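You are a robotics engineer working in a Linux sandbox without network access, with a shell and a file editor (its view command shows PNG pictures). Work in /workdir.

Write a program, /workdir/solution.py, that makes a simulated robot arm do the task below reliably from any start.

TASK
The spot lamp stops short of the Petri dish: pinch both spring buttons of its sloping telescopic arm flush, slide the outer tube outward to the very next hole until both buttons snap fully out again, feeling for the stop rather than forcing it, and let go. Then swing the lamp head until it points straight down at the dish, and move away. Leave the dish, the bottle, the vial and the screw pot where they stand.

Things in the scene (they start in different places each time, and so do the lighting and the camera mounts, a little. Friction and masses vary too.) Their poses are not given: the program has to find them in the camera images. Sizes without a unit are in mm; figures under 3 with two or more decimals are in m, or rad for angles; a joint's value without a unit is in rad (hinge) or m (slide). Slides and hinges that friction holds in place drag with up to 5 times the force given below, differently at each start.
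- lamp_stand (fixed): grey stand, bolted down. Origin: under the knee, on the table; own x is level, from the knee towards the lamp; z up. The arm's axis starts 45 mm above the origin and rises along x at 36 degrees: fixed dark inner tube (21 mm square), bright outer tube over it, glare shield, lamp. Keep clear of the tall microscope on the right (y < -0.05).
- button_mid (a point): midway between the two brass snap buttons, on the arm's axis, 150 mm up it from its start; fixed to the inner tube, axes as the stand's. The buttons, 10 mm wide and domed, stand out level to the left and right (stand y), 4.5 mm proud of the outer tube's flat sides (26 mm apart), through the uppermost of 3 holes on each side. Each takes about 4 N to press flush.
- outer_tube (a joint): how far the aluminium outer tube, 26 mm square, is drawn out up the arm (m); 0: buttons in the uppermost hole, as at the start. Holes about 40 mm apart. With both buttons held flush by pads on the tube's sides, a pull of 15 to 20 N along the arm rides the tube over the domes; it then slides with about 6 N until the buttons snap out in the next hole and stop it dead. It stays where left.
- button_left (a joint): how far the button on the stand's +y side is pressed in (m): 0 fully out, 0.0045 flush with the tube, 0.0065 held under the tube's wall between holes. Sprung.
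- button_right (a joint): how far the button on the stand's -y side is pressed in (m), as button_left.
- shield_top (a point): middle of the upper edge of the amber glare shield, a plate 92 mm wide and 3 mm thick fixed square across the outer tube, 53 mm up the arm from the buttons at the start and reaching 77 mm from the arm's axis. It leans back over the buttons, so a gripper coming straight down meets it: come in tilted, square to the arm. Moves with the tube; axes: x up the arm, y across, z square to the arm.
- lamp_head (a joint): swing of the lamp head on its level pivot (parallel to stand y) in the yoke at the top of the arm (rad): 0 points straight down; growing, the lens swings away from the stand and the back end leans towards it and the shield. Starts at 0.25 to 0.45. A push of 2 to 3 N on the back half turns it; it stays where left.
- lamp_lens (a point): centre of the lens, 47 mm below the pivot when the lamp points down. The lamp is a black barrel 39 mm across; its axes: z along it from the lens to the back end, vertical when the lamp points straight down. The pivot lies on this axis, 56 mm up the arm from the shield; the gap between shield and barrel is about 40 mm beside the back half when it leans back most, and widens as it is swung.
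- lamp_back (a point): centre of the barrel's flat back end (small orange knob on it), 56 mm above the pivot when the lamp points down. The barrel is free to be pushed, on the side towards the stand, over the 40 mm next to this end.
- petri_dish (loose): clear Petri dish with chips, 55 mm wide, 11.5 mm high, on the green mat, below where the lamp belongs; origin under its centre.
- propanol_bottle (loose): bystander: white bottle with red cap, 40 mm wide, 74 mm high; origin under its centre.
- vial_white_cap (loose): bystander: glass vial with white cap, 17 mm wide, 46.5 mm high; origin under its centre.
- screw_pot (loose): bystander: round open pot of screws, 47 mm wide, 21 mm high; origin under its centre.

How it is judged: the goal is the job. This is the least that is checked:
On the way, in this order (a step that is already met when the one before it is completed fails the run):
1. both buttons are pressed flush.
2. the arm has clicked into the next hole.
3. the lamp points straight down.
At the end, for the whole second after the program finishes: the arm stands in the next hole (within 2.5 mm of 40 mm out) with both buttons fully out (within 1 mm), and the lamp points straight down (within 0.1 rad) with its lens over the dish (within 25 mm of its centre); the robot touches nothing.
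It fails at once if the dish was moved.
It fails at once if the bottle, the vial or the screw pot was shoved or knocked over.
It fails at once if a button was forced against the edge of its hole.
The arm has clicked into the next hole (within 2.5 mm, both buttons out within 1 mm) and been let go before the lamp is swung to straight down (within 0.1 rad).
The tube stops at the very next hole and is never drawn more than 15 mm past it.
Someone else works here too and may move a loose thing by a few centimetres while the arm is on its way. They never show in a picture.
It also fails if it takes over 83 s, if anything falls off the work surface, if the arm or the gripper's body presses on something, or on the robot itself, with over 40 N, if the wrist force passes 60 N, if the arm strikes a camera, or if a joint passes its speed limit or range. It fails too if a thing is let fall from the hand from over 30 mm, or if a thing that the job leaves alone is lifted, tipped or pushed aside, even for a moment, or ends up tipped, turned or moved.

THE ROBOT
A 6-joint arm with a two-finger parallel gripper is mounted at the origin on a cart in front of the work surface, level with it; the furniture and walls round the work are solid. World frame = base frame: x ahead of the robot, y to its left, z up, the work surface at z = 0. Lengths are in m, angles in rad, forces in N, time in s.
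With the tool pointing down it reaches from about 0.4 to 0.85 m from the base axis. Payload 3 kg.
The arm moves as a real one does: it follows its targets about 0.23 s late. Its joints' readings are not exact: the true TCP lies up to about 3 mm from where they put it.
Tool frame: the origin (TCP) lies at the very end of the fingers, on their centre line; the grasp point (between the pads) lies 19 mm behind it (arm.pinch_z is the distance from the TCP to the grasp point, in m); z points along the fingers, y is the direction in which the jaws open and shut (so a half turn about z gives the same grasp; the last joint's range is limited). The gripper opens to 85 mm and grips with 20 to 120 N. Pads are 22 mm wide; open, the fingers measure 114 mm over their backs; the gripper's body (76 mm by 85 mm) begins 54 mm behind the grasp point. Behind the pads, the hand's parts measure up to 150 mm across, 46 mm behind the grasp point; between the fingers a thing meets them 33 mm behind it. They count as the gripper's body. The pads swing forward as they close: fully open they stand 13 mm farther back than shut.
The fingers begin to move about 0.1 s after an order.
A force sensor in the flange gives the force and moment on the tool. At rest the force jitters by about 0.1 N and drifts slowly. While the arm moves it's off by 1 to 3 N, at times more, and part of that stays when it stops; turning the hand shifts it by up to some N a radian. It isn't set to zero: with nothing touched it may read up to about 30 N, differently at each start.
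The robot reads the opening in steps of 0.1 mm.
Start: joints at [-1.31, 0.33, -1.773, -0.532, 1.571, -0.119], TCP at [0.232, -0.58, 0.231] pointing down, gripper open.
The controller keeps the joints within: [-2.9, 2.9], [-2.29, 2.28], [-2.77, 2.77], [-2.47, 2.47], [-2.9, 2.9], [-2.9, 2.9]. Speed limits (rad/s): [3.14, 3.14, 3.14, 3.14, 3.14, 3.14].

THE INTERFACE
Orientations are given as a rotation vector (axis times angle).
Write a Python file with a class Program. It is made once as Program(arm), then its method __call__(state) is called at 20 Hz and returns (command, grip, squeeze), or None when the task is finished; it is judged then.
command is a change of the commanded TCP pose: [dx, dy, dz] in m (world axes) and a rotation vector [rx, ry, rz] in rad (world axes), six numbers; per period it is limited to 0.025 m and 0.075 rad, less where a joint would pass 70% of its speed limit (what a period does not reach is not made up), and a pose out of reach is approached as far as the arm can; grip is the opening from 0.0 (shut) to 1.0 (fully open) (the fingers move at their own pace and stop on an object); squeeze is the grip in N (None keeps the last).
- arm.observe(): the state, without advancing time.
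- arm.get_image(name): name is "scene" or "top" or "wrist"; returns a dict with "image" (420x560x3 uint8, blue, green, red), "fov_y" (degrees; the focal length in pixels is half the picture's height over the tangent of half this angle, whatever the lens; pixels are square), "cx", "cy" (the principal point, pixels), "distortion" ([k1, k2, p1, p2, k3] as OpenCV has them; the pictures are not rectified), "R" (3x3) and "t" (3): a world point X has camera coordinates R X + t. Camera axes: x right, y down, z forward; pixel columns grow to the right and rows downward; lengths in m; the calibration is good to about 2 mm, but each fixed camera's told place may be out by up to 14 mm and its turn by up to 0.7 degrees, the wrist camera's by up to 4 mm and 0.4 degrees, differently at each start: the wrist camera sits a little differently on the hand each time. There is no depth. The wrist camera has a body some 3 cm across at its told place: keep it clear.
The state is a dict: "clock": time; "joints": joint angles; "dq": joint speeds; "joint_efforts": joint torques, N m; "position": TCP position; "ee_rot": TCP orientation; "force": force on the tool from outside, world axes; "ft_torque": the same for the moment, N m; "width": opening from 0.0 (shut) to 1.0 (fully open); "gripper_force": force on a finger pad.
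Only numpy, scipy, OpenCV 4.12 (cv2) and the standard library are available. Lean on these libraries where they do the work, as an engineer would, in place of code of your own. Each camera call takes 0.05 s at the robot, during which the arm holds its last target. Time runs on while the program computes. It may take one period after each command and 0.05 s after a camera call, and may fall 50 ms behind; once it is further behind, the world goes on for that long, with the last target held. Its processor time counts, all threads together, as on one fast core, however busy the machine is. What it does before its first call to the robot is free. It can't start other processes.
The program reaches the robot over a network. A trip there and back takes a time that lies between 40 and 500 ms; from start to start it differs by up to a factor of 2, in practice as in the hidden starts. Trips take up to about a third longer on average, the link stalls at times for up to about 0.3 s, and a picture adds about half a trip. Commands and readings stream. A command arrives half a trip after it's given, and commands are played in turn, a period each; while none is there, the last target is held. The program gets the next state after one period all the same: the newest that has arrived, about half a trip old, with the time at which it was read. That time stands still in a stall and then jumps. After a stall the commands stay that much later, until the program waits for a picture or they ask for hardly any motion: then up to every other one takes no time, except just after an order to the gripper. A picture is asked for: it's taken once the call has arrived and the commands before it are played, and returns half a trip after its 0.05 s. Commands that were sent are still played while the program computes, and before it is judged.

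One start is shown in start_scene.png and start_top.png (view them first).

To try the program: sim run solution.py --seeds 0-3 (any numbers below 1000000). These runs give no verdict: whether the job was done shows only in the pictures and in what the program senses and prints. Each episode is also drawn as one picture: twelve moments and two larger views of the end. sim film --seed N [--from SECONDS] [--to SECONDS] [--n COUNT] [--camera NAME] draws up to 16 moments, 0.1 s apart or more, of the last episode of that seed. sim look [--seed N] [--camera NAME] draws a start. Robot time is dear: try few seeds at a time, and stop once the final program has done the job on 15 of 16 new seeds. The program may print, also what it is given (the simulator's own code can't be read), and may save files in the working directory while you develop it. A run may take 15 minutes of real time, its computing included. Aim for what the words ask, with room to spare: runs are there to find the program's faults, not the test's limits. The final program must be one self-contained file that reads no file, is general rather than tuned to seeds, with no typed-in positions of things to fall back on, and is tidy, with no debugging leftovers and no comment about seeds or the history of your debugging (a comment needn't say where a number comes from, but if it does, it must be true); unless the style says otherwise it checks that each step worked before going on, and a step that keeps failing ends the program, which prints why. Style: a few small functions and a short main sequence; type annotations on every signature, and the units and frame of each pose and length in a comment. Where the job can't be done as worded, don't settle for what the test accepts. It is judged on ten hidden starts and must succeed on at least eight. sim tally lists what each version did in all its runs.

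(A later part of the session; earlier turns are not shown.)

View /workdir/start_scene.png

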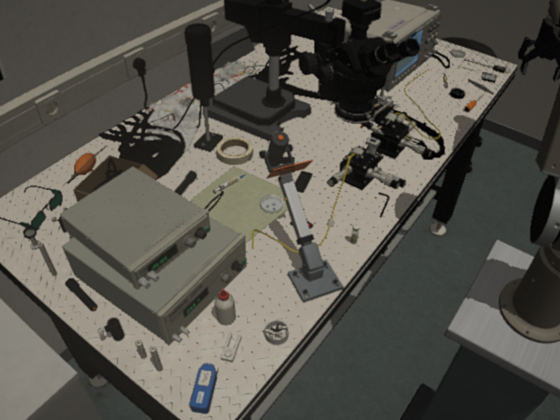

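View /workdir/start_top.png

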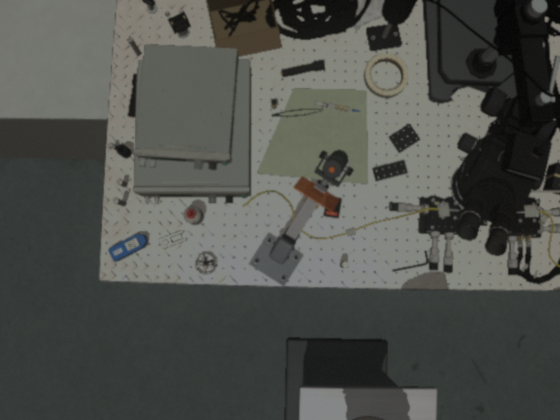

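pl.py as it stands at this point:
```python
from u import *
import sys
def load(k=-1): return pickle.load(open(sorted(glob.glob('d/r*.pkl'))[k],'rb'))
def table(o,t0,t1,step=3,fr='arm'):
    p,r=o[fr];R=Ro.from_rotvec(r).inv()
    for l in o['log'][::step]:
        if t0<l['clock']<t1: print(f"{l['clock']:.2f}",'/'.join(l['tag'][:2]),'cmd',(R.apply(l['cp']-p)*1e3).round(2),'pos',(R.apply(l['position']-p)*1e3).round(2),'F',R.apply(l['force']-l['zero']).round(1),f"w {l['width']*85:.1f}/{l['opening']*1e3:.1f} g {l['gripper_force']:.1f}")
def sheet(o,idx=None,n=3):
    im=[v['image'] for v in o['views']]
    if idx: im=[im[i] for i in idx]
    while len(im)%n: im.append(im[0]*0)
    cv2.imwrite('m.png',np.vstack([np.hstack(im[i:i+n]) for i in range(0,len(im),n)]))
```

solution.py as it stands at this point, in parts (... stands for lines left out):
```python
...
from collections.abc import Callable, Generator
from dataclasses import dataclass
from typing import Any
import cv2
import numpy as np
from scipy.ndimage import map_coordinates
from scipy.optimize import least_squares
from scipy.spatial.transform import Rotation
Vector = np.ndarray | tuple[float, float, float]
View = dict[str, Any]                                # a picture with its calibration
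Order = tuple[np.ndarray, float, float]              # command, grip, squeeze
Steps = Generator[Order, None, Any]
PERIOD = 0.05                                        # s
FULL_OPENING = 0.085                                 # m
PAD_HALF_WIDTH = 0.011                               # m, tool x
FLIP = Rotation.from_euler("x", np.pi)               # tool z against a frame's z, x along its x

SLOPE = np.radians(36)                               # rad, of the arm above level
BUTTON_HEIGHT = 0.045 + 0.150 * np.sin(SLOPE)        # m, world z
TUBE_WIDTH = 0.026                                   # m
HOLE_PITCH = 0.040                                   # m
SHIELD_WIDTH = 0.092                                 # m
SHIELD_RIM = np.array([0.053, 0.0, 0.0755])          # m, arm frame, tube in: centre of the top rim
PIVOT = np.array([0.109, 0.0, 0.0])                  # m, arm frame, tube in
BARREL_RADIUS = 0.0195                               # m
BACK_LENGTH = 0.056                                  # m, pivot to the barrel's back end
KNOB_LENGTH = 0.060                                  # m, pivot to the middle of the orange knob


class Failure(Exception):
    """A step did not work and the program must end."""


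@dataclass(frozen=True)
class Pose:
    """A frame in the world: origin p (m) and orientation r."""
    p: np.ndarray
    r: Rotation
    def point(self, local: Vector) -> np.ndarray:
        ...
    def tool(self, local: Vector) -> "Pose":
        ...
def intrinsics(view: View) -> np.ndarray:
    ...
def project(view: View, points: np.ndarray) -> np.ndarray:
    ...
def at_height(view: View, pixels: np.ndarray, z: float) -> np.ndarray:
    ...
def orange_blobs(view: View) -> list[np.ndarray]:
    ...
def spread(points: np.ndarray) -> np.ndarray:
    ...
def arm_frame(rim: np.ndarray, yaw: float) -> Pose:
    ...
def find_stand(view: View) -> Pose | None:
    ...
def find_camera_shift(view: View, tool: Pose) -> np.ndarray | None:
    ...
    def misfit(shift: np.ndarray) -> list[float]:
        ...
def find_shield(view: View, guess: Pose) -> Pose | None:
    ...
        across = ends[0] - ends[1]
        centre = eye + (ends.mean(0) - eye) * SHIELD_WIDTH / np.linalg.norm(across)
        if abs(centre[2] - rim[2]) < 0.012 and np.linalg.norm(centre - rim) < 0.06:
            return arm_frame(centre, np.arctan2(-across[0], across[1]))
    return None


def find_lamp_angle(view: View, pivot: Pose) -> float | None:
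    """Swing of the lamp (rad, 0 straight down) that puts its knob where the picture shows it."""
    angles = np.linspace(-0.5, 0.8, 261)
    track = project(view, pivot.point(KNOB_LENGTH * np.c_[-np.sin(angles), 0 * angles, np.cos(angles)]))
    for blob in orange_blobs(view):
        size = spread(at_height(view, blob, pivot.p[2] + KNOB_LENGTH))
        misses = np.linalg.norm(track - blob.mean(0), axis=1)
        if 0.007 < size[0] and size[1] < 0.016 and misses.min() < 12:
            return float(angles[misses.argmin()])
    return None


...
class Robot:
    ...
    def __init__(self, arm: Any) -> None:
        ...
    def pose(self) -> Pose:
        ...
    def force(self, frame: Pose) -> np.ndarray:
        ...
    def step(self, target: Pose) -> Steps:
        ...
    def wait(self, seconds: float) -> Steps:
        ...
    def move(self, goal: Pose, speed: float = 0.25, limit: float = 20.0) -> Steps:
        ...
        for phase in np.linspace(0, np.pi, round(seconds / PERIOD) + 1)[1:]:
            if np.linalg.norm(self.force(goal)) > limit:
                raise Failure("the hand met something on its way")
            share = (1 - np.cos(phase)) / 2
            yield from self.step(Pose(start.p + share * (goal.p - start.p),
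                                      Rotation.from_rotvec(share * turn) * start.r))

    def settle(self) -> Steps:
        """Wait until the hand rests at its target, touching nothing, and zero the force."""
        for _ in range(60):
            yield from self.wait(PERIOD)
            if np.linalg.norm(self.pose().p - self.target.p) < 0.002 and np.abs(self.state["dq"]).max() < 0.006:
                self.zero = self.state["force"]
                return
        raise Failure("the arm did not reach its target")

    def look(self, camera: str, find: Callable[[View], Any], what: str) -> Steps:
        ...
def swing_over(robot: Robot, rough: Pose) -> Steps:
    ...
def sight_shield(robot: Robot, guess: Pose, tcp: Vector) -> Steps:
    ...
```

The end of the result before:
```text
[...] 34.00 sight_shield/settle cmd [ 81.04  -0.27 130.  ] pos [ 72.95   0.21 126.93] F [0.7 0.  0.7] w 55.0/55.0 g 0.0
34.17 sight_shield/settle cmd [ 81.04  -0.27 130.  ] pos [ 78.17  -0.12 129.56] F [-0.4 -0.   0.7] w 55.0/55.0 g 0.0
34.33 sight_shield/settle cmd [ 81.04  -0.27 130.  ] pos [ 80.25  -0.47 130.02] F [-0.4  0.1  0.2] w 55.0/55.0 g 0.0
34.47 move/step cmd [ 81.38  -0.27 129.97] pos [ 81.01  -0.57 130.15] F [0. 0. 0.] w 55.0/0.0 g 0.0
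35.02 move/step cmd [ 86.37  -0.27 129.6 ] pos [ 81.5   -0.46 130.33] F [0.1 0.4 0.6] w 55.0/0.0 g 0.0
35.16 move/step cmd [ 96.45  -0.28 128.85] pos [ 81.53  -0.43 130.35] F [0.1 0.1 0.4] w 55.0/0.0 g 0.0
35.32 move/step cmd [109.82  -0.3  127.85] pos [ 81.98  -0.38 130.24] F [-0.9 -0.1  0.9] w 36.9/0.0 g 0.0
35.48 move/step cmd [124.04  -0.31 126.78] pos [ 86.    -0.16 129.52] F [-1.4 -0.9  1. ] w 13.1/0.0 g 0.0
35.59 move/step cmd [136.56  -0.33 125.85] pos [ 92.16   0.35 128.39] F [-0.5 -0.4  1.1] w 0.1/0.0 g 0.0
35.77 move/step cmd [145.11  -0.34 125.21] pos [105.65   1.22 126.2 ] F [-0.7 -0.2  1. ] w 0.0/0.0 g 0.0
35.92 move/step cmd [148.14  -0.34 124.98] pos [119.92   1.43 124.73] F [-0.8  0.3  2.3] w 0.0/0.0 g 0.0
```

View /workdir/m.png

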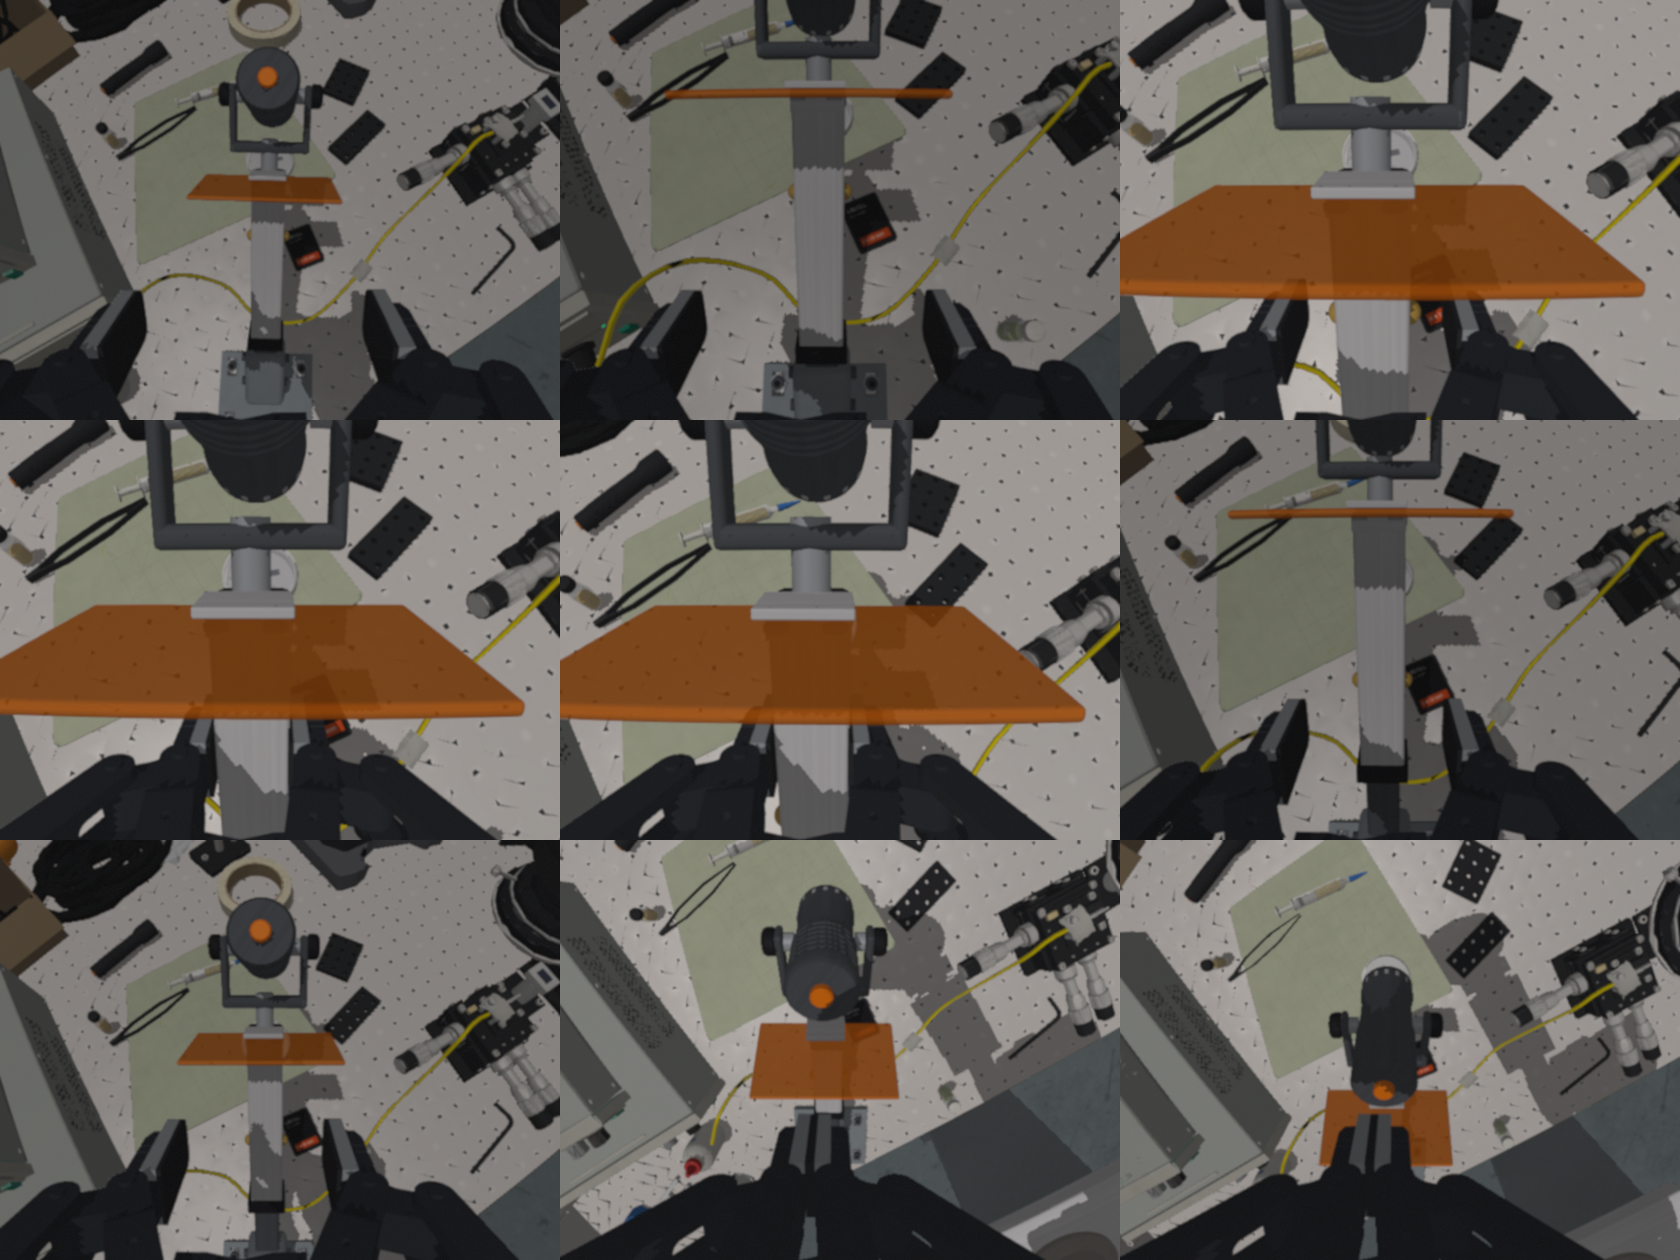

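```bash
cd /workdir; python3 - <<'E'
s=open('solution.py').read()
s=s.replace('''def find_lamp_angle(''','''def button_span(view: View, arm: Pose) -> float:
    """Distance (m) from the tip of one brass button to the tip of the other; 0 if neither shows."""
    along, across = np.meshgrid(np.linspace(-0.003, 0.003, 7), np.linspace(-0.02, 0.02, 161))
    pixels = project(view, arm.point(np.c_[along.ravel(), across.ravel(), 0 * along.ravel()]))
    blue, green, red = (map_coordinates(plane, pixels.T[::-1], order=1)
                        for plane in cv2.split(view["image"].astype(np.float32)))
    brass = across.ravel()[((red - blue) / (red + blue + 20) > 0.2) & (red > 1.1 * green)]
    return float(np.ptp(brass)) if len(brass) else 0.0


def find_lamp_angle(''')
s=s.replace('''    def settle(self)''','''    def glide(self, frame: Pose, speed: float) -> Steps:
        """One period at `speed` (m/s) along the frame's x, giving way to forces across it."""
        velocity = np.r_[speed, GIVE * self.force(frame)[1:]]
        yield from self.step(Pose(self.target.p + frame.r.apply(velocity * PERIOD), self.target.r))

    def settle(self)''')
s=s.replace('''FLIP = R''','''CLEAR_OPENING = 0.055                                # m, passes the buttons
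GIVE = 6e-5                                          # m/s per N of sideways force
FLIP = R''')
s=s.replace('''#JOB
''','''
def pinch(robot: Robot, tube: Pose) -> Steps:
    """Shut the pads on the tube's sides, centred by feel; return whether the buttons were felt."""
    robot.opening = CLEAR_OPENING
    yield from robot.move(tube.tool((-0.003, 0, 0.03)))
    yield from robot.move(tube.tool((-0.003, 0, -0.017)), speed=0.06)
    yield from robot.settle()
    sprung = False
    for robot.opening in np.linspace(0.038, 0.018, 50):
        yield from robot.glide(tube, 0)
        sprung |= 0.028 < robot.state["width"] * FULL_OPENING < 0.035 and robot.state["gripper_force"] > 1.5
    robot.opening = 0.0
    for robot.squeeze in (20.0, 70.0):
        for tick in range(80):
            yield from robot.glide(tube, 0)
            if tick > 15 and np.linalg.norm(robot.force(tube)[1:]) < 10:
                break
    if abs(robot.state["width"] * FULL_OPENING - TUBE_WIDTH) > 0.002:
        raise Failure("the pads are not flat on the tube")
    return sprung


def draw_to_stop(robot: Robot, tube: Pose, out: float, drags: list[float]) -> Steps:
    """Pull the tube, now `out` (m), until the next hole stops it; `drags` gathers its sliding force (N)."""
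    start = robot.pose().p
    for _ in range(round(28 / PERIOD)):
        drawn = out + tube.r.inv().apply(robot.pose().p - start)[0]
        pull = -robot.force(tube)[0]
        if np.linalg.norm(robot.force(tube)) > 53:
            raise Failure("the tube will not slide")
        if drawn > HOLE_PITCH + 0.006:
            raise Failure("the buttons did not catch in the next hole")
        if 0.012 < drawn < HOLE_PITCH - 0.007:
            drags.append(pull)
        if drawn > HOLE_PITCH - 0.003 and drags and pull > np.median(drags) + 4:
            return
        speed = np.interp(drawn, (0.005, 0.009, 0.026, 0.031, 0.036), (0.003, 0.006, 0.006, 0.003, 0.001))
        yield from robot.glide(tube, speed)
    raise Failure("the tube did not reach the next hole in time")


def let_go(robot: Robot) -> Steps:
    """Take the strain off the arm and open the fingers."""
    robot.opening, robot.squeeze = CLEAR_OPENING, 20.0
    yield from robot.step(Pose(robot.pose().p, robot.target.r))
    for _ in range(60):
        yield from robot.wait(PERIOD)
        if robot.state["width"] * FULL_OPENING > CLEAR_OPENING - 0.005:
            return
    raise Failure("the fingers did not open")


def extend_arm(robot: Robot, arm: Pose) -> Steps:
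    """Click the tube into the next hole and let go; return the arm frame carried along with it."""
    tube, out, drags = arm, 0.0, []
    for _ in range(3):
        sprung = yield from pinch(robot, tube)
        if sprung or out > 0.005:
            yield from draw_to_stop(robot, tube, out, drags)
        tube = Pose(tube.point((tube.r.inv().apply(robot.pose().p - tube.p)[0] + 0.003, 0, 0)), tube.r)
        yield from let_go(robot)
        yield from robot.move(tube.tool((-0.003, 0, 0.03)), speed=0.08)
        tube = yield from sight_shield(robot, tube, RIM_VIEW)
        out = arm.r.inv().apply(tube.p - arm.p)[0]
        span = yield from robot.look("wrist", lambda view: button_span(view, arm), "the buttons")
        print(f"tube {out * 1000:.1f} mm out, buttons span {span * 1000:.1f} mm")
        if abs(out - HOLE_PITCH) < 0.0025 and span > BUTTON_SPAN - 0.002:
            return tube
    raise Failure("the arm has not clicked into the next hole")


def push_lamp(robot: Robot, pivot: Pose, angle: float, aim: float) -> Steps:
    """Push the barrel from `angle` to `aim` (rad) with the side of the shut fingers, and lift off."""
    side = np.sign(angle - aim)                      # +1: from the stand's side

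    def beside(swing: float, gap: float) -> np.ndarray:
        """TCP (m, pivot frame) with the fingers `gap` (m) from the rim of the barrel's back end."""
        rim = Rotation.from_euler("y", -swing).apply((-side * BARREL_RADIUS, 0, BACK_LENGTH))
        return rim - (side * (PAD_HALF_WIDTH + gap), 0, 0.015)

    yield from robot.move(pivot.tool((beside(angle, 0.008)[0], 0, 0.08)))
    yield from robot.move(pivot.tool(beside(angle, 0.008)), speed=0.08)
    yield from robot.move(pivot.tool(beside(angle, 0)), speed=0.02)
    for swing in np.linspace(angle, aim, 10 + round(100 * abs(angle - aim))):
        if np.linalg.norm(robot.force(pivot)) > 35:
            raise Failure("the lamp head will not turn")
        yield from robot.step(pivot.tool(beside(swing, 0)))
    yield from robot.wait(0.6)
    yield from robot.move(pivot.tool(beside(aim, 0.012)), speed=0.04, limit=35)
    yield from robot.move(pivot.tool((beside(aim, 0.012)[0], 0, 0.08)), speed=0.1, limit=35)


def aim_lamp(robot: Robot, tube: Pose) -> Steps:
    """Swing the lamp until it is seen to point straight down, then move away."""
    pivot = Pose(tube.point(PIVOT), Rotation.from_euler("z", tube.r.as_euler("ZYX")[0]))
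    yield from robot.move(tube.tool((-0.01, 0, 0.11)))
    robot.opening, aim = 0.0, 0.0
    for pushes in range(4):
        yield from robot.move(pivot.tool((-0.075, 0, 0.1)))
        yield from robot.settle()
        angle = yield from robot.look("wrist", lambda view: find_lamp_angle(view, pivot), "the lamp's knob")
        print(f"lamp at {angle:.3f} rad")
        if abs(angle) < 0.04:
            yield from robot.move(pivot.tool((-0.15, 0, 0.18)))
            return (yield from robot.settle())
        if pushes < 3:
            aim = aim - angle if pushes and abs(angle) < 0.15 else 0.0
            yield from push_lamp(robot, pivot, angle, aim)
    raise Failure("the lamp does not point straight down")


def do_job(robot: Robot) -> Steps:
    """The main sequence."""
    try:
        robot.camera_shift = yield from robot.look(
            "wrist", lambda view: find_camera_shift(view, robot.pose()), "the finger pads")
        rough = yield from robot.look("top", find_stand, "the lamp")
        yield from swing_over(robot, rough)
        arm = yield from sight_shield(robot, rough, WIDE_VIEW)
        arm = yield from sight_shield(robot, arm, RIM_VIEW)
        tube = yield from extend_arm(robot, arm)
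        yield from aim_lamp(robot, tube)
        print("done")
    except Failure as failure:
        print(f"stopped: {failure}")
        robot.opening = max(robot.opening, CLEAR_OPENING) if robot.squeeze > 20 else robot.opening
        yield from robot.move(robot.pose(), limit=np.inf)
        yield from robot.wait(1.0)


class Program:
    """Plays the main sequence, one order per period."""

    def __init__(self, arm: Any) -> None:
        self.robot = Robot(arm)
        self.steps = do_job(self.robot)

    def __call__(self, state: dict[str, Any]) -> Order | None:
        self.robot.state = state
        return next(self.steps, None)
''')
s=s.replace('''HOLE_PITCH =''','''BUTTON_SPAN = 0.035                                  # m, tip to tip, both fully out
HOLE_PITCH =''',1)
s=s.replace('''

class Failure''','''
WIDE_VIEW = (0.03, 0.0, 0.15)                        # m, arm frame: TCP for the first look
RIM_VIEW = (-0.028, 0.0, 0.06)                       # m, arm frame: TCP with the shield seen edge-on


class Failure''',1)
open('solution.py','w').write(s)
E
python3 -c "
from pl import *
from solution import *
o=load(); arm=Pose(o['arm'][0],Ro.from_rotvec(o['arm'][1]))
for i in (2,3,7): v=o['views'][i]; print(button_span(dict(v,t=v['t']+o['shift']),arm))
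"
cat solution.py dev.py > t.py; sim run t.py --seeds 1; python3 -c "
from pl import *
o=load();table(o,10,60,4);sheet(o,list(range(2,len(o['views']))))"
```

View /workdir/m.png

```text
0.034749999999999996
0.03425
0.034749999999999996
seed 1: ran (47.16 s)
  peaks (forces smoothed over 0.04 s; joint_speed as a share of its limit): {'wrist_N': 32.51, 'joint_speed': 0.6}
  printed:
    tube 41.0 mm out, buttons span 37.8 mm
    lamp at 0.250 rad
    lamp at 0.000 rad
    done
    /workdir/d/r1799218025972806552.pkl
seed 1 drawn, picture: /workdir/pics/film_6_1.png
1 run
10.12 extend_arm/pinch cmd [ -3.   0. -17.] pos [-2.65 -0.19 -6.05] F [ 0.2 -0.2  0.4] w 55.0/55.0 g 0.0
10.32 extend_arm/pinch cmd [ -3.   0. -17.] pos [ -2.61  -0.21 -13.25] F [ 0.1 -0.6  0.3] w 55.0/55.0 g 0.0
10.52 extend_arm/pinch cmd [ -3.   0. -17.] pos [ -2.56  -0.2  -15.92] F [0.3 0.3 0.1] w 55.0/55.0 g 0.0
10.72 extend_arm/pinch cmd [ -3.  -0. -17.] pos [ -2.54  -0.18 -16.5 ] F [ 0.  -0.2 -0.3] w 55.0/37.6 g 0.0
10.92 extend_arm/pinch cmd [ -3.  -0. -17.] pos [ -2.55  -0.18 -16.59] F [ 0.2  0.1 -0.3] w 55.0/36.0 g 0.0
11.10 extend_arm/pinch cmd [ -3.   0. -17.] pos [ -2.55  -0.19 -16.61] F [ 0.4  0.  -0.1] w 40.6/34.3 g 0.0
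11.32 extend_arm/pinch cmd [ -3.     0.   -17.01] pos [ -2.56  -0.19 -16.62] F [ 0.6 -0.1 -0.4] w 35.6/32.7 g 0.0
11.53 extend_arm/pinch cmd [ -3.    -0.03 -17.  ] pos [ -2.55  -0.22 -16.62] F [ 0.1 -3.2  1.8] w 34.0/31.1 g 1.6
11.72 extend_arm/pinch cmd [ -3.    -0.03 -16.97] pos [ -2.55  -0.17 -16.59] F [ 0.4 -0.6  3. ] w 32.4/29.4 g 2.0
11.92 extend_arm/pinch cmd [ -3.    -0.04 -16.91] pos [ -2.59  -0.09 -16.55] F [ 0.7 -0.7  4.1] w 30.7/27.8 g 2.3
12.12 extend_arm/pinch cmd [ -3.    -0.06 -16.85] pos [ -2.59  -0.07 -16.54] F [ 1.4 -1.2  5.5] w 29.2/26.2 g 4.4
12.32 extend_arm/pinch cmd [ -3.    -0.07 -16.78] pos [ -2.62  -0.03 -16.52] F [ 1.3 -0.8  5.5] w 27.5/24.5 g 3.4
12.52 extend_arm/pinch cmd [ -3.    -0.16 -16.64] pos [ -2.57  -0.21 -16.57] F [ -7.1 -16.2  19.2] w 26.1/22.9 g 11.4
12.72 extend_arm/pinch cmd [ -3.    -0.38 -16.35] pos [ -2.55  -0.28 -16.59] F [-11.9 -18.7  24.3] w 25.8/21.3 g 18.4
12.93 extend_arm/pinch cmd [ -3.    -0.61 -16.05] pos [ -2.54  -0.28 -16.59] F [-11.8 -19.   24.4] w 25.8/19.6 g 18.4
13.12 extend_arm/pinch cmd [ -3.    -0.83 -15.78] pos [ -2.47  -0.28 -16.52] F [-13.7 -18.4  18.6] w 25.7/18.0 g 18.5
13.31 extend_arm/pinch cmd [ -3.    -1.06 -15.55] pos [ -2.47  -0.28 -16.51] F [-13.7 -18.7  18.6] w 25.7/0.0 g 18.5
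13.52 extend_arm/pinch cmd [ -3.    -1.28 -15.33] pos [ -2.48  -0.28 -16.52] F [-13.9 -18.4  18.8] w 25.7/0.0 g 18.5
13.72 extend_arm/pinch cmd [ -3.    -1.5  -15.11] pos [ -2.48  -0.28 -16.52] F [-14.  -18.5  18.5] w 25.7/0.0 g 18.5
13.93 extend_arm/pinch cmd [ -3.    -1.73 -14.89] pos [ -2.48  -0.28 -16.52] F [-14.1 -18.4  18.4] w 25.7/0.0 g 18.5
14.12 extend_arm/pinch cmd [ -3.    -1.92 -14.7 ] pos [ -2.33  -0.33 -16.47] F [-15.6 -14.7  14.1] w 25.7/0.0 g 19.2
14.32 extend_arm/pinch cmd [ -3.    -2.06 -14.56] pos [ -2.35  -0.44 -16.4 ] F [-9.9 -6.9  7. ] w 25.7/0.0 g 19.3
14.51 extend_arm/pinch cmd [ -3.    -2.12 -14.5 ] pos [ -2.36  -0.5  -16.37] F [-7.3 -2.8  3.5] w 25.7/0.0 g 19.4
14.72 extend_arm/pinch cmd [ -3.    -2.14 -14.43] pos [ -2.36  -0.52 -16.24] F [-4.6 -1.9  5.8] w 24.9/0.0 g 75.6
14.92 extend_arm/pinch cmd [ -3.    -2.16 -14.37] pos [ -2.37  -0.52 -16.23] F [-2.7 -0.8  5.5] w 24.9/0.0 g 75.6
15.10 extend_arm/pinch cmd [ -3.    -2.11 -14.37] pos [ -2.61  -0.63 -16.12] F [ 9.4  7.5 -6.3] w 24.9/0.0 g 73.8
15.31 extend_arm/pinch cmd [ -3.    -2.   -14.46] pos [ -2.64  -0.66 -16.12] F [ 9.9  9.3 -6.8] w 24.9/0.0 g 73.8
15.52 extend_arm/pinch cmd [ -3.    -1.89 -14.54] pos [ -2.63  -0.65 -16.11] F [10.2  9.4 -6.9] w 24.9/0.0 g 73.8
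15.72 extend_arm/pinch cmd [ -3.    -1.78 -14.62] pos [ -2.64  -0.66 -16.12] F [10.2  9.2 -6.8] w 24.9/0.0 g 73.8
15.92 extend_arm/pinch cmd [ -3.    -1.66 -14.7 ] pos [ -2.64  -0.66 -16.12] F [10.1  9.6 -6.7] w 24.9/0.0 g 73.8
16.12 extend_arm/pinch cmd [ -3.    -1.55 -14.78] pos [ -2.64  -0.65 -16.12] F [ 9.9  9.4 -6.6] w 24.9/0.0 g 73.8
16.32 extend_arm/pinch cmd [ -3.    -1.44 -14.86] pos [ -2.64  -0.66 -16.12] F [10.1  9.3 -6.7] w 24.9/0.0 g 73.8
16.52 extend_arm/pinch cmd [ -3.    -1.33 -14.94] pos [ -2.64  -0.65 -16.12] F [ 9.8  9.3 -6.9] w 24.9/0.0 g 73.8
16.72 extend_arm/pinch cmd [ -3.    -1.22 -15.02] pos [ -2.64  -0.65 -16.12] F [10.   9.5 -6.6] w 24.9/0.0 g 73.8
16.92 extend_arm/pinch cmd [ -3.    -1.11 -15.1 ] pos [ -2.63  -0.66 -16.12] F [10.   9.2 -6.6] w 24.9/0.0 g 73.8
17.11 extend_arm/pinch cmd [ -3.    -1.   -15.18] pos [ -2.64  -0.65 -16.12] F [10.   9.1 -6.4] w 24.9/0.0 g 73.8
17.32 extend_arm/pinch cmd [ -3.    -0.89 -15.26] pos [ -2.64  -0.66 -16.12] F [ 9.7  9.3 -6.6] w 24.9/0.0 g 73.8
17.52 extend_arm/pinch cmd [ -3.    -0.78 -15.34] pos [ -2.64  -0.66 -16.12] F [10.   9.2 -6.8] w 24.9/0.0 g 73.8
17.73 extend_arm/pinch cmd [ -3.    -0.67 -15.42] pos [ -2.63  -0.65 -16.12] F [ 9.8  9.4 -6.5] w 24.9/0.0 g 73.8
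17.93 extend_arm/pinch cmd [ -3.    -0.56 -15.5 ] pos [ -2.64  -0.64 -16.11] F [ 9.9  9.2 -6.5] w 24.9/0.0 g 73.8
18.12 extend_arm/pinch cmd [ -3.    -0.44 -15.58] pos [ -2.64  -0.65 -16.11] F [10.1  9.3 -6.7] w 24.9/0.0 g 73.8
18.32 extend_arm/draw_to_stop cmd [ -2.85  -0.33 -15.66] pos [ -2.64  -0.65 -16.12] F [ 9.9  9.2 -6.5] w 24.9/0.0 g 73.8
18.52 extend_arm/draw_to_stop cmd [ -2.25  -0.22 -15.74] pos [ -2.64  -0.66 -16.13] F [10.   9.3 -6.6] w 24.9/0.0 g 73.8
18.73 extend_arm/draw_to_stop cmd [ -1.65  -0.11 -15.82] pos [ -2.63  -0.66 -16.12] F [ 9.8  9.3 -6.5] w 24.9/0.0 g 73.8
18.91 extend_arm/draw_to_stop cmd [ -1.05  -0.   -15.9 ] pos [ -2.64  -0.65 -16.12] F [10.   9.2 -6.8] w 24.9/0.0 g 73.8
19.12 extend_arm/draw_to_stop cmd [ -0.45   0.11 -15.98] pos [ -2.63  -0.65 -16.12] F [ 9.8  9.2 -6.6] w 24.9/0.0 g 73.8
19.32 extend_arm/draw_to_stop cmd [  0.15   0.21 -16.05] pos [ -2.6   -0.6  -16.13] F [ 2.   5.4 -5.2] w 24.9/0.0 g 74.1
19.52 extend_arm/draw_to_stop cmd [  0.75   0.24 -16.05] pos [ -2.62  -0.49 -16.32] F [-3.5 -3.6 12.8] w 24.9/0.0 g 77.0
19.73 extend_arm/draw_to_stop cmd [  1.35   0.16 -15.84] pos [ -2.63  -0.46 -16.37] F [-10.6  -7.2  17.6] w 24.9/0.0 g 77.7
19.93 extend_arm/draw_to_stop cmd [  1.95   0.04 -15.61] pos [ -2.46  -0.37 -16.41] F [-15.6 -13.9  22. ] w 24.9/0.0 g 78.5
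20.10 extend_arm/draw_to_stop cmd [  2.55  -0.09 -15.32] pos [ -2.25  -0.42 -16.44] F [-19.8 -10.7  23.6] w 24.9/0.0 g 78.5
20.32 extend_arm/draw_to_stop cmd [  3.15  -0.21 -15.05] pos [ -2.08  -0.43 -16.44] F [-21.4  -9.7  21.4] w 24.9/0.0 g 78.1
20.52 extend_arm/draw_to_stop cmd [  3.75  -0.31 -14.83] pos [ -1.88  -0.45 -16.41] F [-21.5  -7.5  17.5] w 24.9/0.0 g 77.6
20.73 extend_arm/draw_to_stop cmd [  4.35  -0.39 -14.65] pos [ -1.65  -0.48 -16.38] F [-21.1  -6.2  13.7] w 24.9/0.0 g 76.9
20.93 extend_arm/draw_to_stop cmd [  4.95  -0.45 -14.52] pos [ -1.41  -0.5  -16.34] F [-21.2  -3.9   9.9] w 24.9/0.0 g 76.4
21.12 extend_arm/draw_to_stop cmd [  5.55  -0.48 -14.42] pos [ -1.21  -0.54 -16.31] F [-21.1  -2.1   7.1] w 24.9/0.0 g 76.0
21.32 extend_arm/draw_to_stop cmd [  6.15  -0.5  -14.35] pos [ -0.48  -0.52 -16.28] F [-21.4  -1.7   5. ] w 24.9/0.0 g 75.7
21.52 extend_arm/draw_to_stop cmd [  6.75  -0.52 -14.29] pos [ -0.16  -0.51 -16.27] F [-23.6  -2.2   5.7] w 24.9/0.0 g 75.7
21.73 extend_arm/draw_to_stop cmd [  7.35  -0.53 -14.23] pos [  0.33  -0.54 -16.26] F [-24.7  -1.4   5. ] w 24.9/0.0 g 75.4
21.92 extend_arm/draw_to_stop cmd [  7.95  -0.56 -14.15] pos [  0.46  -0.52 -16.29] F [-27.8  -2.9   7.7] w 24.9/0.0 g 75.7
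22.12 extend_arm/draw_to_stop cmd [  8.55  -0.56 -14.15] pos [  2.06  -0.59 -16.16] F [-15.8   3.1  -3.9] w 24.9/0.0 g 73.9
22.32 extend_arm/draw_to_stop cmd [  9.2   -0.51 -14.22] pos [  2.99  -0.64 -16.12] F [-14.5   5.4  -6.6] w 24.9/0.0 g 73.7
22.52 extend_arm/draw_to_stop cmd [  9.96  -0.44 -14.3 ] pos [  3.61  -0.63 -16.11] F [-13.3   5.1  -6.7] w 24.9/0.0 g 73.4
22.72 extend_arm/draw_to_stop cmd [ 10.81  -0.38 -14.38] pos [  4.35  -0.63 -16.11] F [-13.3   5.2  -6.4] w 24.9/0.0 g 73.5
22.93 extend_arm/draw_to_stop cmd [ 11.78  -0.32 -14.45] pos [  5.18  -0.64 -16.14] F [-12.7   4.9  -5.2] w 24.9/0.0 g 73.9
23.12 extend_arm/draw_to_stop cmd [ 12.89  -0.27 -14.49] pos [  6.11  -0.64 -16.15] F [-13.4   3.6  -3.4] w 24.9/0.0 g 74.1
23.32 extend_arm/draw_to_stop cmd [ 14.09  -0.23 -14.53] pos [  7.13  -0.63 -16.16] F [-13.5   2.6  -2.3] w 24.9/0.0 g 74.3
23.52 extend_arm/draw_to_stop cmd [ 15.29  -0.2  -14.55] pos [  8.24  -0.63 -16.18] F [-13.5   1.7  -0.4] w 24.9/0.0 g 74.4
23.73 extend_arm/draw_to_stop cmd [ 16.49  -0.18 -14.56] pos [  9.48  -0.63 -16.19] F [-13.6   0.8  -0.4] w 24.9/0.0 g 74.6
23.91 extend_arm/draw_to_stop cmd [ 17.69  -0.18 -14.56] pos [ 10.62  -0.62 -16.19] F [-13.5   0.6   0.1] w 24.9/0.0 g 74.7
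24.12 extend_arm/draw_to_stop cmd [ 18.89  -0.18 -14.55] pos [ 11.96  -0.62 -16.19] F [-13.5  -0.4   0.6] w 24.9/0.0 g 74.8
24.32 extend_arm/draw_to_stop cmd [ 20.09  -0.18 -14.53] pos [ 13.19  -0.63 -16.19] F [-13.5  -0.    1.7] w 24.9/0.0 g 74.8
24.52 extend_arm/draw_to_stop cmd [ 21.29  -0.18 -14.52] pos [ 14.35  -0.63 -16.2 ] F [-13.6   0.3   0.7] w 24.9/0.0 g 74.9
24.71 extend_arm/draw_to_stop cmd [ 22.49  -0.18 -14.5 ] pos [ 15.51  -0.64 -16.19] F [-13.5  -0.    1.4] w 24.9/0.0 g 74.9
24.93 extend_arm/draw_to_stop cmd [ 23.69  -0.18 -14.48] pos [ 16.79  -0.64 -16.19] F [-13.5  -0.6   1.4] w 24.9/0.0 g 74.9
25.12 extend_arm/draw_to_stop cmd [ 24.89  -0.19 -14.47] pos [ 18.    -0.64 -16.18] F [-13.2  -0.2   1.5] w 24.9/0.0 g 74.9
25.32 extend_arm/draw_to_stop cmd [ 26.09  -0.19 -14.45] pos [ 19.14  -0.65 -16.18] F [-13.    0.    1.6] w 24.9/0.0 g 74.9
25.52 extend_arm/draw_to_stop cmd [ 27.29  -0.2  -14.43] pos [ 20.35  -0.65 -16.17] F [-13.8  -0.3   1.2] w 24.9/0.0 g 74.9
25.72 extend_arm/draw_to_stop cmd [ 28.49  -0.2  -14.41] pos [ 21.54  -0.67 -16.17] F [-13.2   0.    0.9] w 24.9/0.0 g 74.9
25.93 extend_arm/draw_to_stop cmd [ 29.69  -0.2  -14.4 ] pos [ 22.78  -0.67 -16.17] F [-13.3  -0.1   1.2] w 24.9/0.0 g 74.9
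26.12 extend_arm/draw_to_stop cmd [ 30.86  -0.21 -14.39] pos [ 23.98  -0.68 -16.17] F [-13.7  -1.1   1. ] w 24.9/0.0 g 74.9
26.32 extend_arm/draw_to_stop cmd [ 31.9   -0.22 -14.38] pos [ 25.17  -0.69 -16.17] F [-13.   -0.5   0.9] w 24.9/0.0 g 74.9
26.52 extend_arm/draw_to_stop cmd [ 32.79  -0.23 -14.36] pos [ 26.36  -0.69 -16.17] F [-13.5  -1.    0.9] w 24.9/0.0 g 74.9
26.72 extend_arm/draw_to_stop cmd [ 33.55  -0.24 -14.35] pos [ 27.41  -0.69 -16.16] F [-13.4  -0.7   1.3] w 24.9/0.0 g 74.9
26.80 extend_arm/draw_to_stop cmd [ 34.22  -0.26 -14.33] pos [ 27.84  -0.7  -16.15] F [-13.   -1.5   1.7] w 24.9/0.0 g 74.9
27.12 extend_arm/draw_to_stop cmd [ 34.78  -0.27 -14.32] pos [ 29.17  -0.72 -16.15] F [-12.7  -0.8   0.9] w 24.9/0.0 g 74.8
27.31 extend_arm/draw_to_stop cmd [ 35.29  -0.28 -14.32] pos [ 29.66  -0.7  -16.14] F [-13.4  -0.9   0.3] w 24.9/0.0 g 74.8
27.52 extend_arm/draw_to_stop cmd [ 35.75  -0.28 -14.31] pos [ 30.28  -0.71 -16.14] F [-13.2  -0.6   0.2] w 24.9/0.0 g 74.7
27.73 extend_arm/draw_to_stop cmd [ 36.17  -0.29 -14.31] pos [ 30.9   -0.73 -16.14] F [-12.4   0.1   0.1] w 24.9/0.0 g 74.6
27.93 extend_arm/draw_to_stop cmd [ 36.53  -0.28 -14.31] pos [ 31.5   -0.73 -16.13] F [-11.6   0.8  -0.4] w 24.9/0.0 g 74.5
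28.12 extend_arm/draw_to_stop cmd [ 36.85  -0.27 -14.32] pos [ 32.13  -0.74 -16.11] F [-10.5   1.   -1.2] w 24.9/0.0 g 74.5
28.32 extend_arm/draw_to_stop cmd [ 37.12  -0.25 -14.35] pos [ 32.74  -0.75 -16.1 ] F [-9.3  1.3 -2.7] w 24.9/0.0 g 74.3
28.52 extend_arm/draw_to_stop cmd [ 37.35  -0.24 -14.39] pos [ 33.19  -0.75 -16.09] F [-8.1  1.3 -3.2] w 24.9/0.0 g 74.2
28.72 extend_arm/draw_to_stop cmd [ 37.55  -0.22 -14.43] pos [ 33.65  -0.77 -16.08] F [-8.3  1.8 -3.9] w 24.9/0.0 g 74.1
28.90 extend_arm/draw_to_stop cmd [ 37.75  -0.18 -14.6 ] pos [ 35.07  -0.83 -15.88] F [ -6.1   6.1 -20.7] w 24.9/0.0 g 71.9
29.12 extend_arm/draw_to_stop cmd [ 37.95  -0.06 -14.9 ] pos [ 36.1   -0.89 -15.8 ] F [ -1.2  10.8 -25.9] w 24.9/0.0 g 71.2
29.32 extend_arm/draw_to_stop cmd [ 38.15   0.06 -15.21] pos [ 36.37  -0.86 -15.79] F [ -4.4   8.7 -25.6] w 24.9/0.0 g 71.3
29.52 extend_arm/draw_to_stop cmd [ 38.35   0.12 -15.43] pos [ 36.44  -0.8  -15.9 ] F [ -6.8   3.2 -16.5] w 24.9/0.0 g 72.6
29.71 extend_arm/draw_to_stop cmd [ 38.55   0.11 -15.57] pos [ 36.65  -0.69 -16.  ] F [-12.3  -4.8  -8.5] w 24.9/0.0 g 73.9
29.92 extend_arm/draw_to_stop cmd [ 38.75   0.   -15.65] pos [ 37.01  -0.61 -16.01] F [-12.7 -11.1  -6.6] w 24.9/0.0 g 74.2
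30.12 extend_arm/draw_to_stop cmd [ 38.95  -0.09 -15.71] pos [ 37.68  -0.68 -16.04] F [-12.8  -6.5  -4.7] w 24.9/0.0 g 74.1
30.31 extend_arm/draw_to_stop cmd [ 39.15  -0.16 -15.77] pos [ 37.96  -0.68 -16.03] F [-13.3  -5.3  -5.1] w 24.9/0.0 g 74.1
30.52 extend_arm/draw_to_stop cmd [ 39.35  -0.2  -15.84] pos [ 38.23  -0.7  -16.02] F [-12.8  -3.2  -5.7] w 24.9/0.0 g 74.1
30.72 extend_arm/draw_to_stop cmd [ 39.55  -0.24 -15.9 ] pos [ 38.32  -0.71 -16.03] F [-14.3  -2.7  -5.2] w 24.9/0.0 g 74.1
30.92 extend_arm/draw_to_stop cmd [ 39.75  -0.3  -15.92] pos [ 38.33  -0.67 -16.11] F [-14.7  -6.4   0.8] w 24.9/0.0 g 75.2
31.11 extend_arm/draw_to_stop cmd [ 39.95  -0.38 -15.91] pos [ 38.4   -0.67 -16.11] F [-16.8  -6.6   1.1] w 24.9/0.0 g 75.3
31.32 extend_arm/let_go cmd [ 38.42  -0.67 -16.11] pos [ 38.44  -0.66 -16.11] F [-18.8  -6.5   1.9] w 24.9/55.0 g 75.2
31.52 extend_arm/let_go cmd [ 38.42  -0.67 -16.11] pos [ 38.49  -0.67 -16.11] F [-20.3  -6.9   1.7] w 24.9/55.0 g 75.3
31.73 extend_arm/let_go cmd [ 38.42  -0.67 -16.11] pos [ 39.71  -0.32 -15.61] F [-0.8 -0.3  0.4] w 49.3/55.0 g 0.0
31.92 extend_arm/move cmd [ 38.42  -0.59 -10.71] pos [ 39.7   -0.31 -15.61] F [-0.8  0.1  0.2] w 55.0/55.0 g 0.0
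32.12 extend_arm/move cmd [38.42 -0.39  2.94] pos [ 40.19  -0.23 -15.13] F [-0.8 -0.7 -0.2] w 55.0/55.0 g 0.0
32.32 extend_arm/move cmd [38.42 -0.17 18.47] pos [ 40.99  -0.64 -13.05] F [-0.8 -0.3 -0.3] w 55.0/55.0 g 0.0
32.52 extend_arm/move cmd [38.42 -0.02 28.61] pos [42.39 -3.24 -3.52] F [ 0.1 -0.6 -0.7] w 55.0/55.0 g 0.0
32.73 extend_arm/sight_shield cmd [32.17 -0.   37.5 ] pos [40.47 -1.53 11.62] F [ 0.2 -0.6 -0.3] w 55.0/55.0 g 0.0
32.91 extend_arm/sight_shield cmd [13.42  0.   60.  ] pos [39.54 -0.48 23.3 ] F [ 0.7  0.1 -0.3] w 55.0/55.0 g 0.0
33.12 extend_arm/sight_shield cmd [13.42  0.   60.  ] pos [35.65 -0.31 33.07] F [ 0.1 -0.6 -1. ] w 55.0/55.0 g 0.0
33.33 extend_arm/sight_shield cmd [13.42  0.   60.  ] pos [20.2   0.02 50.67] F [ 0.7 -0.8  0.6] w 55.0/55.0 g 0.0
33.51 extend_arm/sight_shield cmd [13.42  0.   60.  ] pos [14.19 -0.16 57.48] F [-0.2 -0.1 -0.2] w 55.0/55.0 g 0.0
33.73 extend_arm/sight_shield cmd [13.42  0.   60.  ] pos [13.7  -0.25 59.75] F [ 0.3 -0.4 -0.7] w 55.0/55.0 g 0.0
34.62 aim_lamp/move cmd [16.74 -0.08 69.46] pos [13.86 -0.21 60.37] F [ 0.4 -0.3  0.2] w 55.0/55.0 g 0.0
34.80 aim_lamp/move cmd [ 30.16  -0.41 107.75] pos [13.87 -0.2  60.38] F [ 0.5 -0.7 -0.3] w 55.0/55.0 g 0.0
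35.01 aim_lamp/move cmd [ 36.32  -0.43 110.91] pos [17.82 -0.14 67.73] F [-0.6 -1.8 -0.3] w 55.0/0.0 g 0.0
35.22 aim_lamp/move cmd [ 57.93  -0.4  113.68] pos [28.07  0.16 95.77] F [ 0.3 -1.3  0.7] w 55.0/0.0 g 0.0
35.42 aim_lamp/move cmd [ 89.58  -0.35 117.73] pos [ 32.12  -0.88 109.12] F [-0.5 -0.2 -0. ] w 28.2/0.0 g 0.0
35.62 aim_lamp/move cmd [121.24  -0.31 121.78] pos [ 46.31   1.76 112.53] F [-0.2 -0.6  0.3] w 0.2/0.0 g 0.0
35.83 aim_lamp/move cmd [142.84  -0.28 124.54] pos [ 73.69   3.71 113.76] F [-0.2  1.  -0.9] w 0.0/0.0 g 0.0
36.02 aim_lamp/settle cmd [148.13  -0.27 125.22] pos [105.22   4.31 117.45] F [-0.1 -0.5 -2.1] w 0.0/0.0 g 0.0
36.23 aim_lamp/settle cmd [148.13  -0.27 125.22] pos [132.99   3.51 126.34] F [ 0.8 -0.3 -2.6] w 0.0/0.0 g 0.0
36.42 aim_lamp/settle cmd [148.13  -0.27 125.22] pos [143.87   2.28 129.25] F [ 1.3 -1.2 -2.8] w 0.0/0.0 g 0.0
36.62 aim_lamp/settle cmd [148.13  -0.27 125.22] pos [146.92   1.25 128.24] F [ 0.7 -0.3 -2.1] w 0.0/0.0 g 0.0
36.83 aim_lamp/settle cmd [148.13  -0.27 125.22] pos [148.15  -0.06 126.35] F [ 0.7 -0.4 -2.1] w 0.0/0.0 g 0.0
37.01 aim_lamp/push_lamp cmd [148.61  -0.26 123.22] pos [148.49  -0.45 125.78] F [0. 0. 0.] w 0.0/0.0 g 0.0
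37.58 aim_lamp/push_lamp cmd [154.72  -0.23  97.37] pos [148.59  -0.49 125.6 ] F [ 0.   0.3 -0.4] w 0.0/0.0 g 0.0
37.79 aim_lamp/push_lamp cmd [153.39  -0.22  92.91] pos [148.11  -0.46 122.67] F [-0.4  0.9  0.1] w 0.0/0.0 g 0.0
37.98 aim_lamp/push_lamp cmd [146.38  -0.22  83.25] pos [151.71  -0.85 106.11] F [-0.6  0.6 -0.8] w 0.0/0.0 g 0.0
38.17 aim_lamp/push_lamp cmd [137.22  -0.22  70.64] pos [153.92  -0.57  96.55] F [-0.2  0.5  0. ] w 0.0/0.0 g 0.0
38.39 aim_lamp/push_lamp cmd [130.2   -0.22  60.98] pos [152.47   0.52  88.92] F [ 0.8 -0.1 -0.3] w 0.0/0.0 g 0.0
38.59 aim_lamp/push_lamp cmd [128.5   -0.22  58.44] pos [142.32  -0.03  76.35] F [ 0.   1.  -0.7] w 0.0/0.0 g 0.0
38.78 aim_lamp/push_lamp cmd [130.49  -0.22  56.99] pos [134.39  -0.25  66.06] F [ 0.3  0.5 -0.5] w 0.0/0.0 g 0.0
38.98 aim_lamp/push_lamp cmd [133.48  -0.21  54.82] pos [130.27  -0.35  60.55] F [ 0.3  0.4 -0.4] w 0.0/0.0 g 0.0
39.18 aim_lamp/push_lamp cmd [134.88  -0.21  53.81] pos [129.17  -0.74  57.78] F [0.4 0.8 0.4] w 0.0/0.0 g 0.0
39.38 aim_lamp/push_lamp cmd [136.18  -0.2   53.74] pos [130.09  -1.11  54.92] F [-0.3  0.9 -0.4] w 0.0/0.0 g 0.0
39.59 aim_lamp/push_lamp cmd [137.92  -0.2   53.6 ] pos [135.08  -0.19  54.56] F [-0.1  1.1 -0.6] w 0.0/0.0 g 0.0
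39.79 aim_lamp/push_lamp cmd [139.66  -0.2   53.41] pos [136.01  -0.17  54.27] F [-2.9  0.4  1.4] w 0.0/0.0 g 1.6
39.99 aim_lamp/push_lamp cmd [141.38  -0.2   53.17] pos [137.65  -0.22  54.14] F [-2.8  0.2  2.4] w 0.0/0.0 g 1.7
40.19 aim_lamp/push_lamp cmd [143.1   -0.19  52.88] pos [139.22  -0.28  53.97] F [-2.3  0.6  2.6] w 0.0/0.0 g 1.7
40.39 aim_lamp/push_lamp cmd [144.81  -0.19  52.53] pos [140.75  -0.3   53.77] F [-2.5  1.3  3.3] w -0.0/0.0 g 1.7
40.59 aim_lamp/push_lamp cmd [146.51  -0.19  52.14] pos [142.44  -0.32  53.52] F [-2.2  1.1  2.8] w -0.0/0.0 g 1.7
40.79 aim_lamp/push_lamp cmd [148.2   -0.18  51.7 ] pos [144.15  -0.33  53.2 ] F [-2.3  1.8  2.6] w -0.0/0.0 g 1.8
40.96 aim_lamp/push_lamp cmd [149.45  -0.18  51.33] pos [145.58  -0.35  52.9 ] F [-1.4  1.1  3.3] w -0.0/0.0 g 1.8
41.17 aim_lamp/push_lamp cmd [149.45  -0.18  51.33] pos [147.42  -0.34  52.47] F [-1.4  0.8  3.5] w -0.0/0.0 g 1.8
41.38 aim_lamp/push_lamp cmd [149.45  -0.18  51.33] pos [149.1   -0.34  52.04] F [-1.3  0.6  5.4] w -0.0/0.0 g 1.9
41.59 aim_lamp/push_lamp cmd [149.16  -0.18  51.55] pos [149.83  -0.33  51.84] F [-1.9  0.6  6. ] w -0.0/0.0 g 2.2
41.79 aim_lamp/push_lamp cmd [143.76  -0.19  55.47] pos [149.94  -0.33  51.8 ] F [-1.6  0.3  7. ] w -0.0/0.0 g 2.3
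41.99 aim_lamp/push_lamp cmd [139.75  -0.2   58.39] pos [149.95  -0.32  51.79] F [-1.6  0.6  6.8] w -0.0/0.0 g 2.3
42.19 aim_lamp/push_lamp cmd [145.48  -0.2   66.27] pos [145.93  -1.78  50.79] F [ 0.2  0.3 -0.4] w 0.0/0.0 g 0.0
42.38 aim_lamp/push_lamp cmd [156.94  -0.2   82.05] pos [142.9   -3.98  54.38] F [ 0.6  0.5 -0.8] w 0.0/0.0 g 0.0
42.59 aim_lamp/push_lamp cmd [162.67  -0.2   89.94] pos [143.58  -2.    61.42] F [-0.8  0.3 -0.6] w 0.0/0.0 g 0.0
42.77 aim_lamp/move cmd [151.77  -0.25 116.4 ] pos [149.92  -1.19  72.57] F [-0.5 -0.5 -1.2] w 0.0/0.0 g 0.0
42.99 aim_lamp/settle cmd [148.13  -0.27 125.22] pos [159.84  -0.52  86.43] F [ 0.2 -0.3 -1. ] w 0.0/0.0 g 0.0
43.19 aim_lamp/settle cmd [148.13  -0.27 125.22] pos [160.85   0.72 106.7 ] F [-0.1  1.  -0.9] w 0.0/0.0 g 0.0
43.38 aim_lamp/settle cmd [148.13  -0.27 125.22] pos [152.43   0.47 122.04] F [ 0.   0.4 -0.4] w 0.0/0.0 g 0.0
43.59 aim_lamp/settle cmd [148.13  -0.27 125.22] pos [149.41  -0.17 125.18] F [ 0.1  0.6 -1.2] w 0.0/0.0 g 0.0
44.15 aim_lamp/move cmd [147.46  -0.27 130.61] pos [148.6   -0.45 125.61] F [0.5 0.  0.3] w 0.0/0.0 g 0.0
44.34 aim_lamp/move cmd [142.82  -0.32 167.52] pos [148.59  -0.46 125.61] F [ 0.7 -0.1  0.2] w 0.0/0.0 g 0.0
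44.54 aim_lamp/move cmd [137.05  -0.39 213.54] pos [147.84  -0.56 129.44] F [ 0.2 -0.4 -0.4] w 0.0/0.0 g 0.0
44.75 aim_lamp/move cmd [134.48  -0.41 234.03] pos [145.06  -0.51 155.53] F [-0.2  0.1 -0.6] w 0.0/0.0 g 0.0
44.95 aim_lamp/settle cmd [134.48  -0.41 234.03] pos [137.35  -1.   194.84] F [ 0.  -0.3  0.5] w 0.0/0.0 g 0.0
45.15 aim_lamp/settle cmd [134.48  -0.41 234.03] pos [133.09  -1.2  223.11] F [-0.  -0.3  1.8] w 0.0/0.0 g 0.0
45.33 aim_lamp/settle cmd [134.48  -0.41 234.03] pos [133.76  -0.91 231.57] F [-0.2  0.4  0.5] w 0.0/0.0 g 0.0
45.55 aim_lamp/settle cmd [134.48  -0.41 234.03] pos [134.4   -0.74 233.72] F [-0.3  0.   0.4] w 0.0/0.0 g 0.0
```

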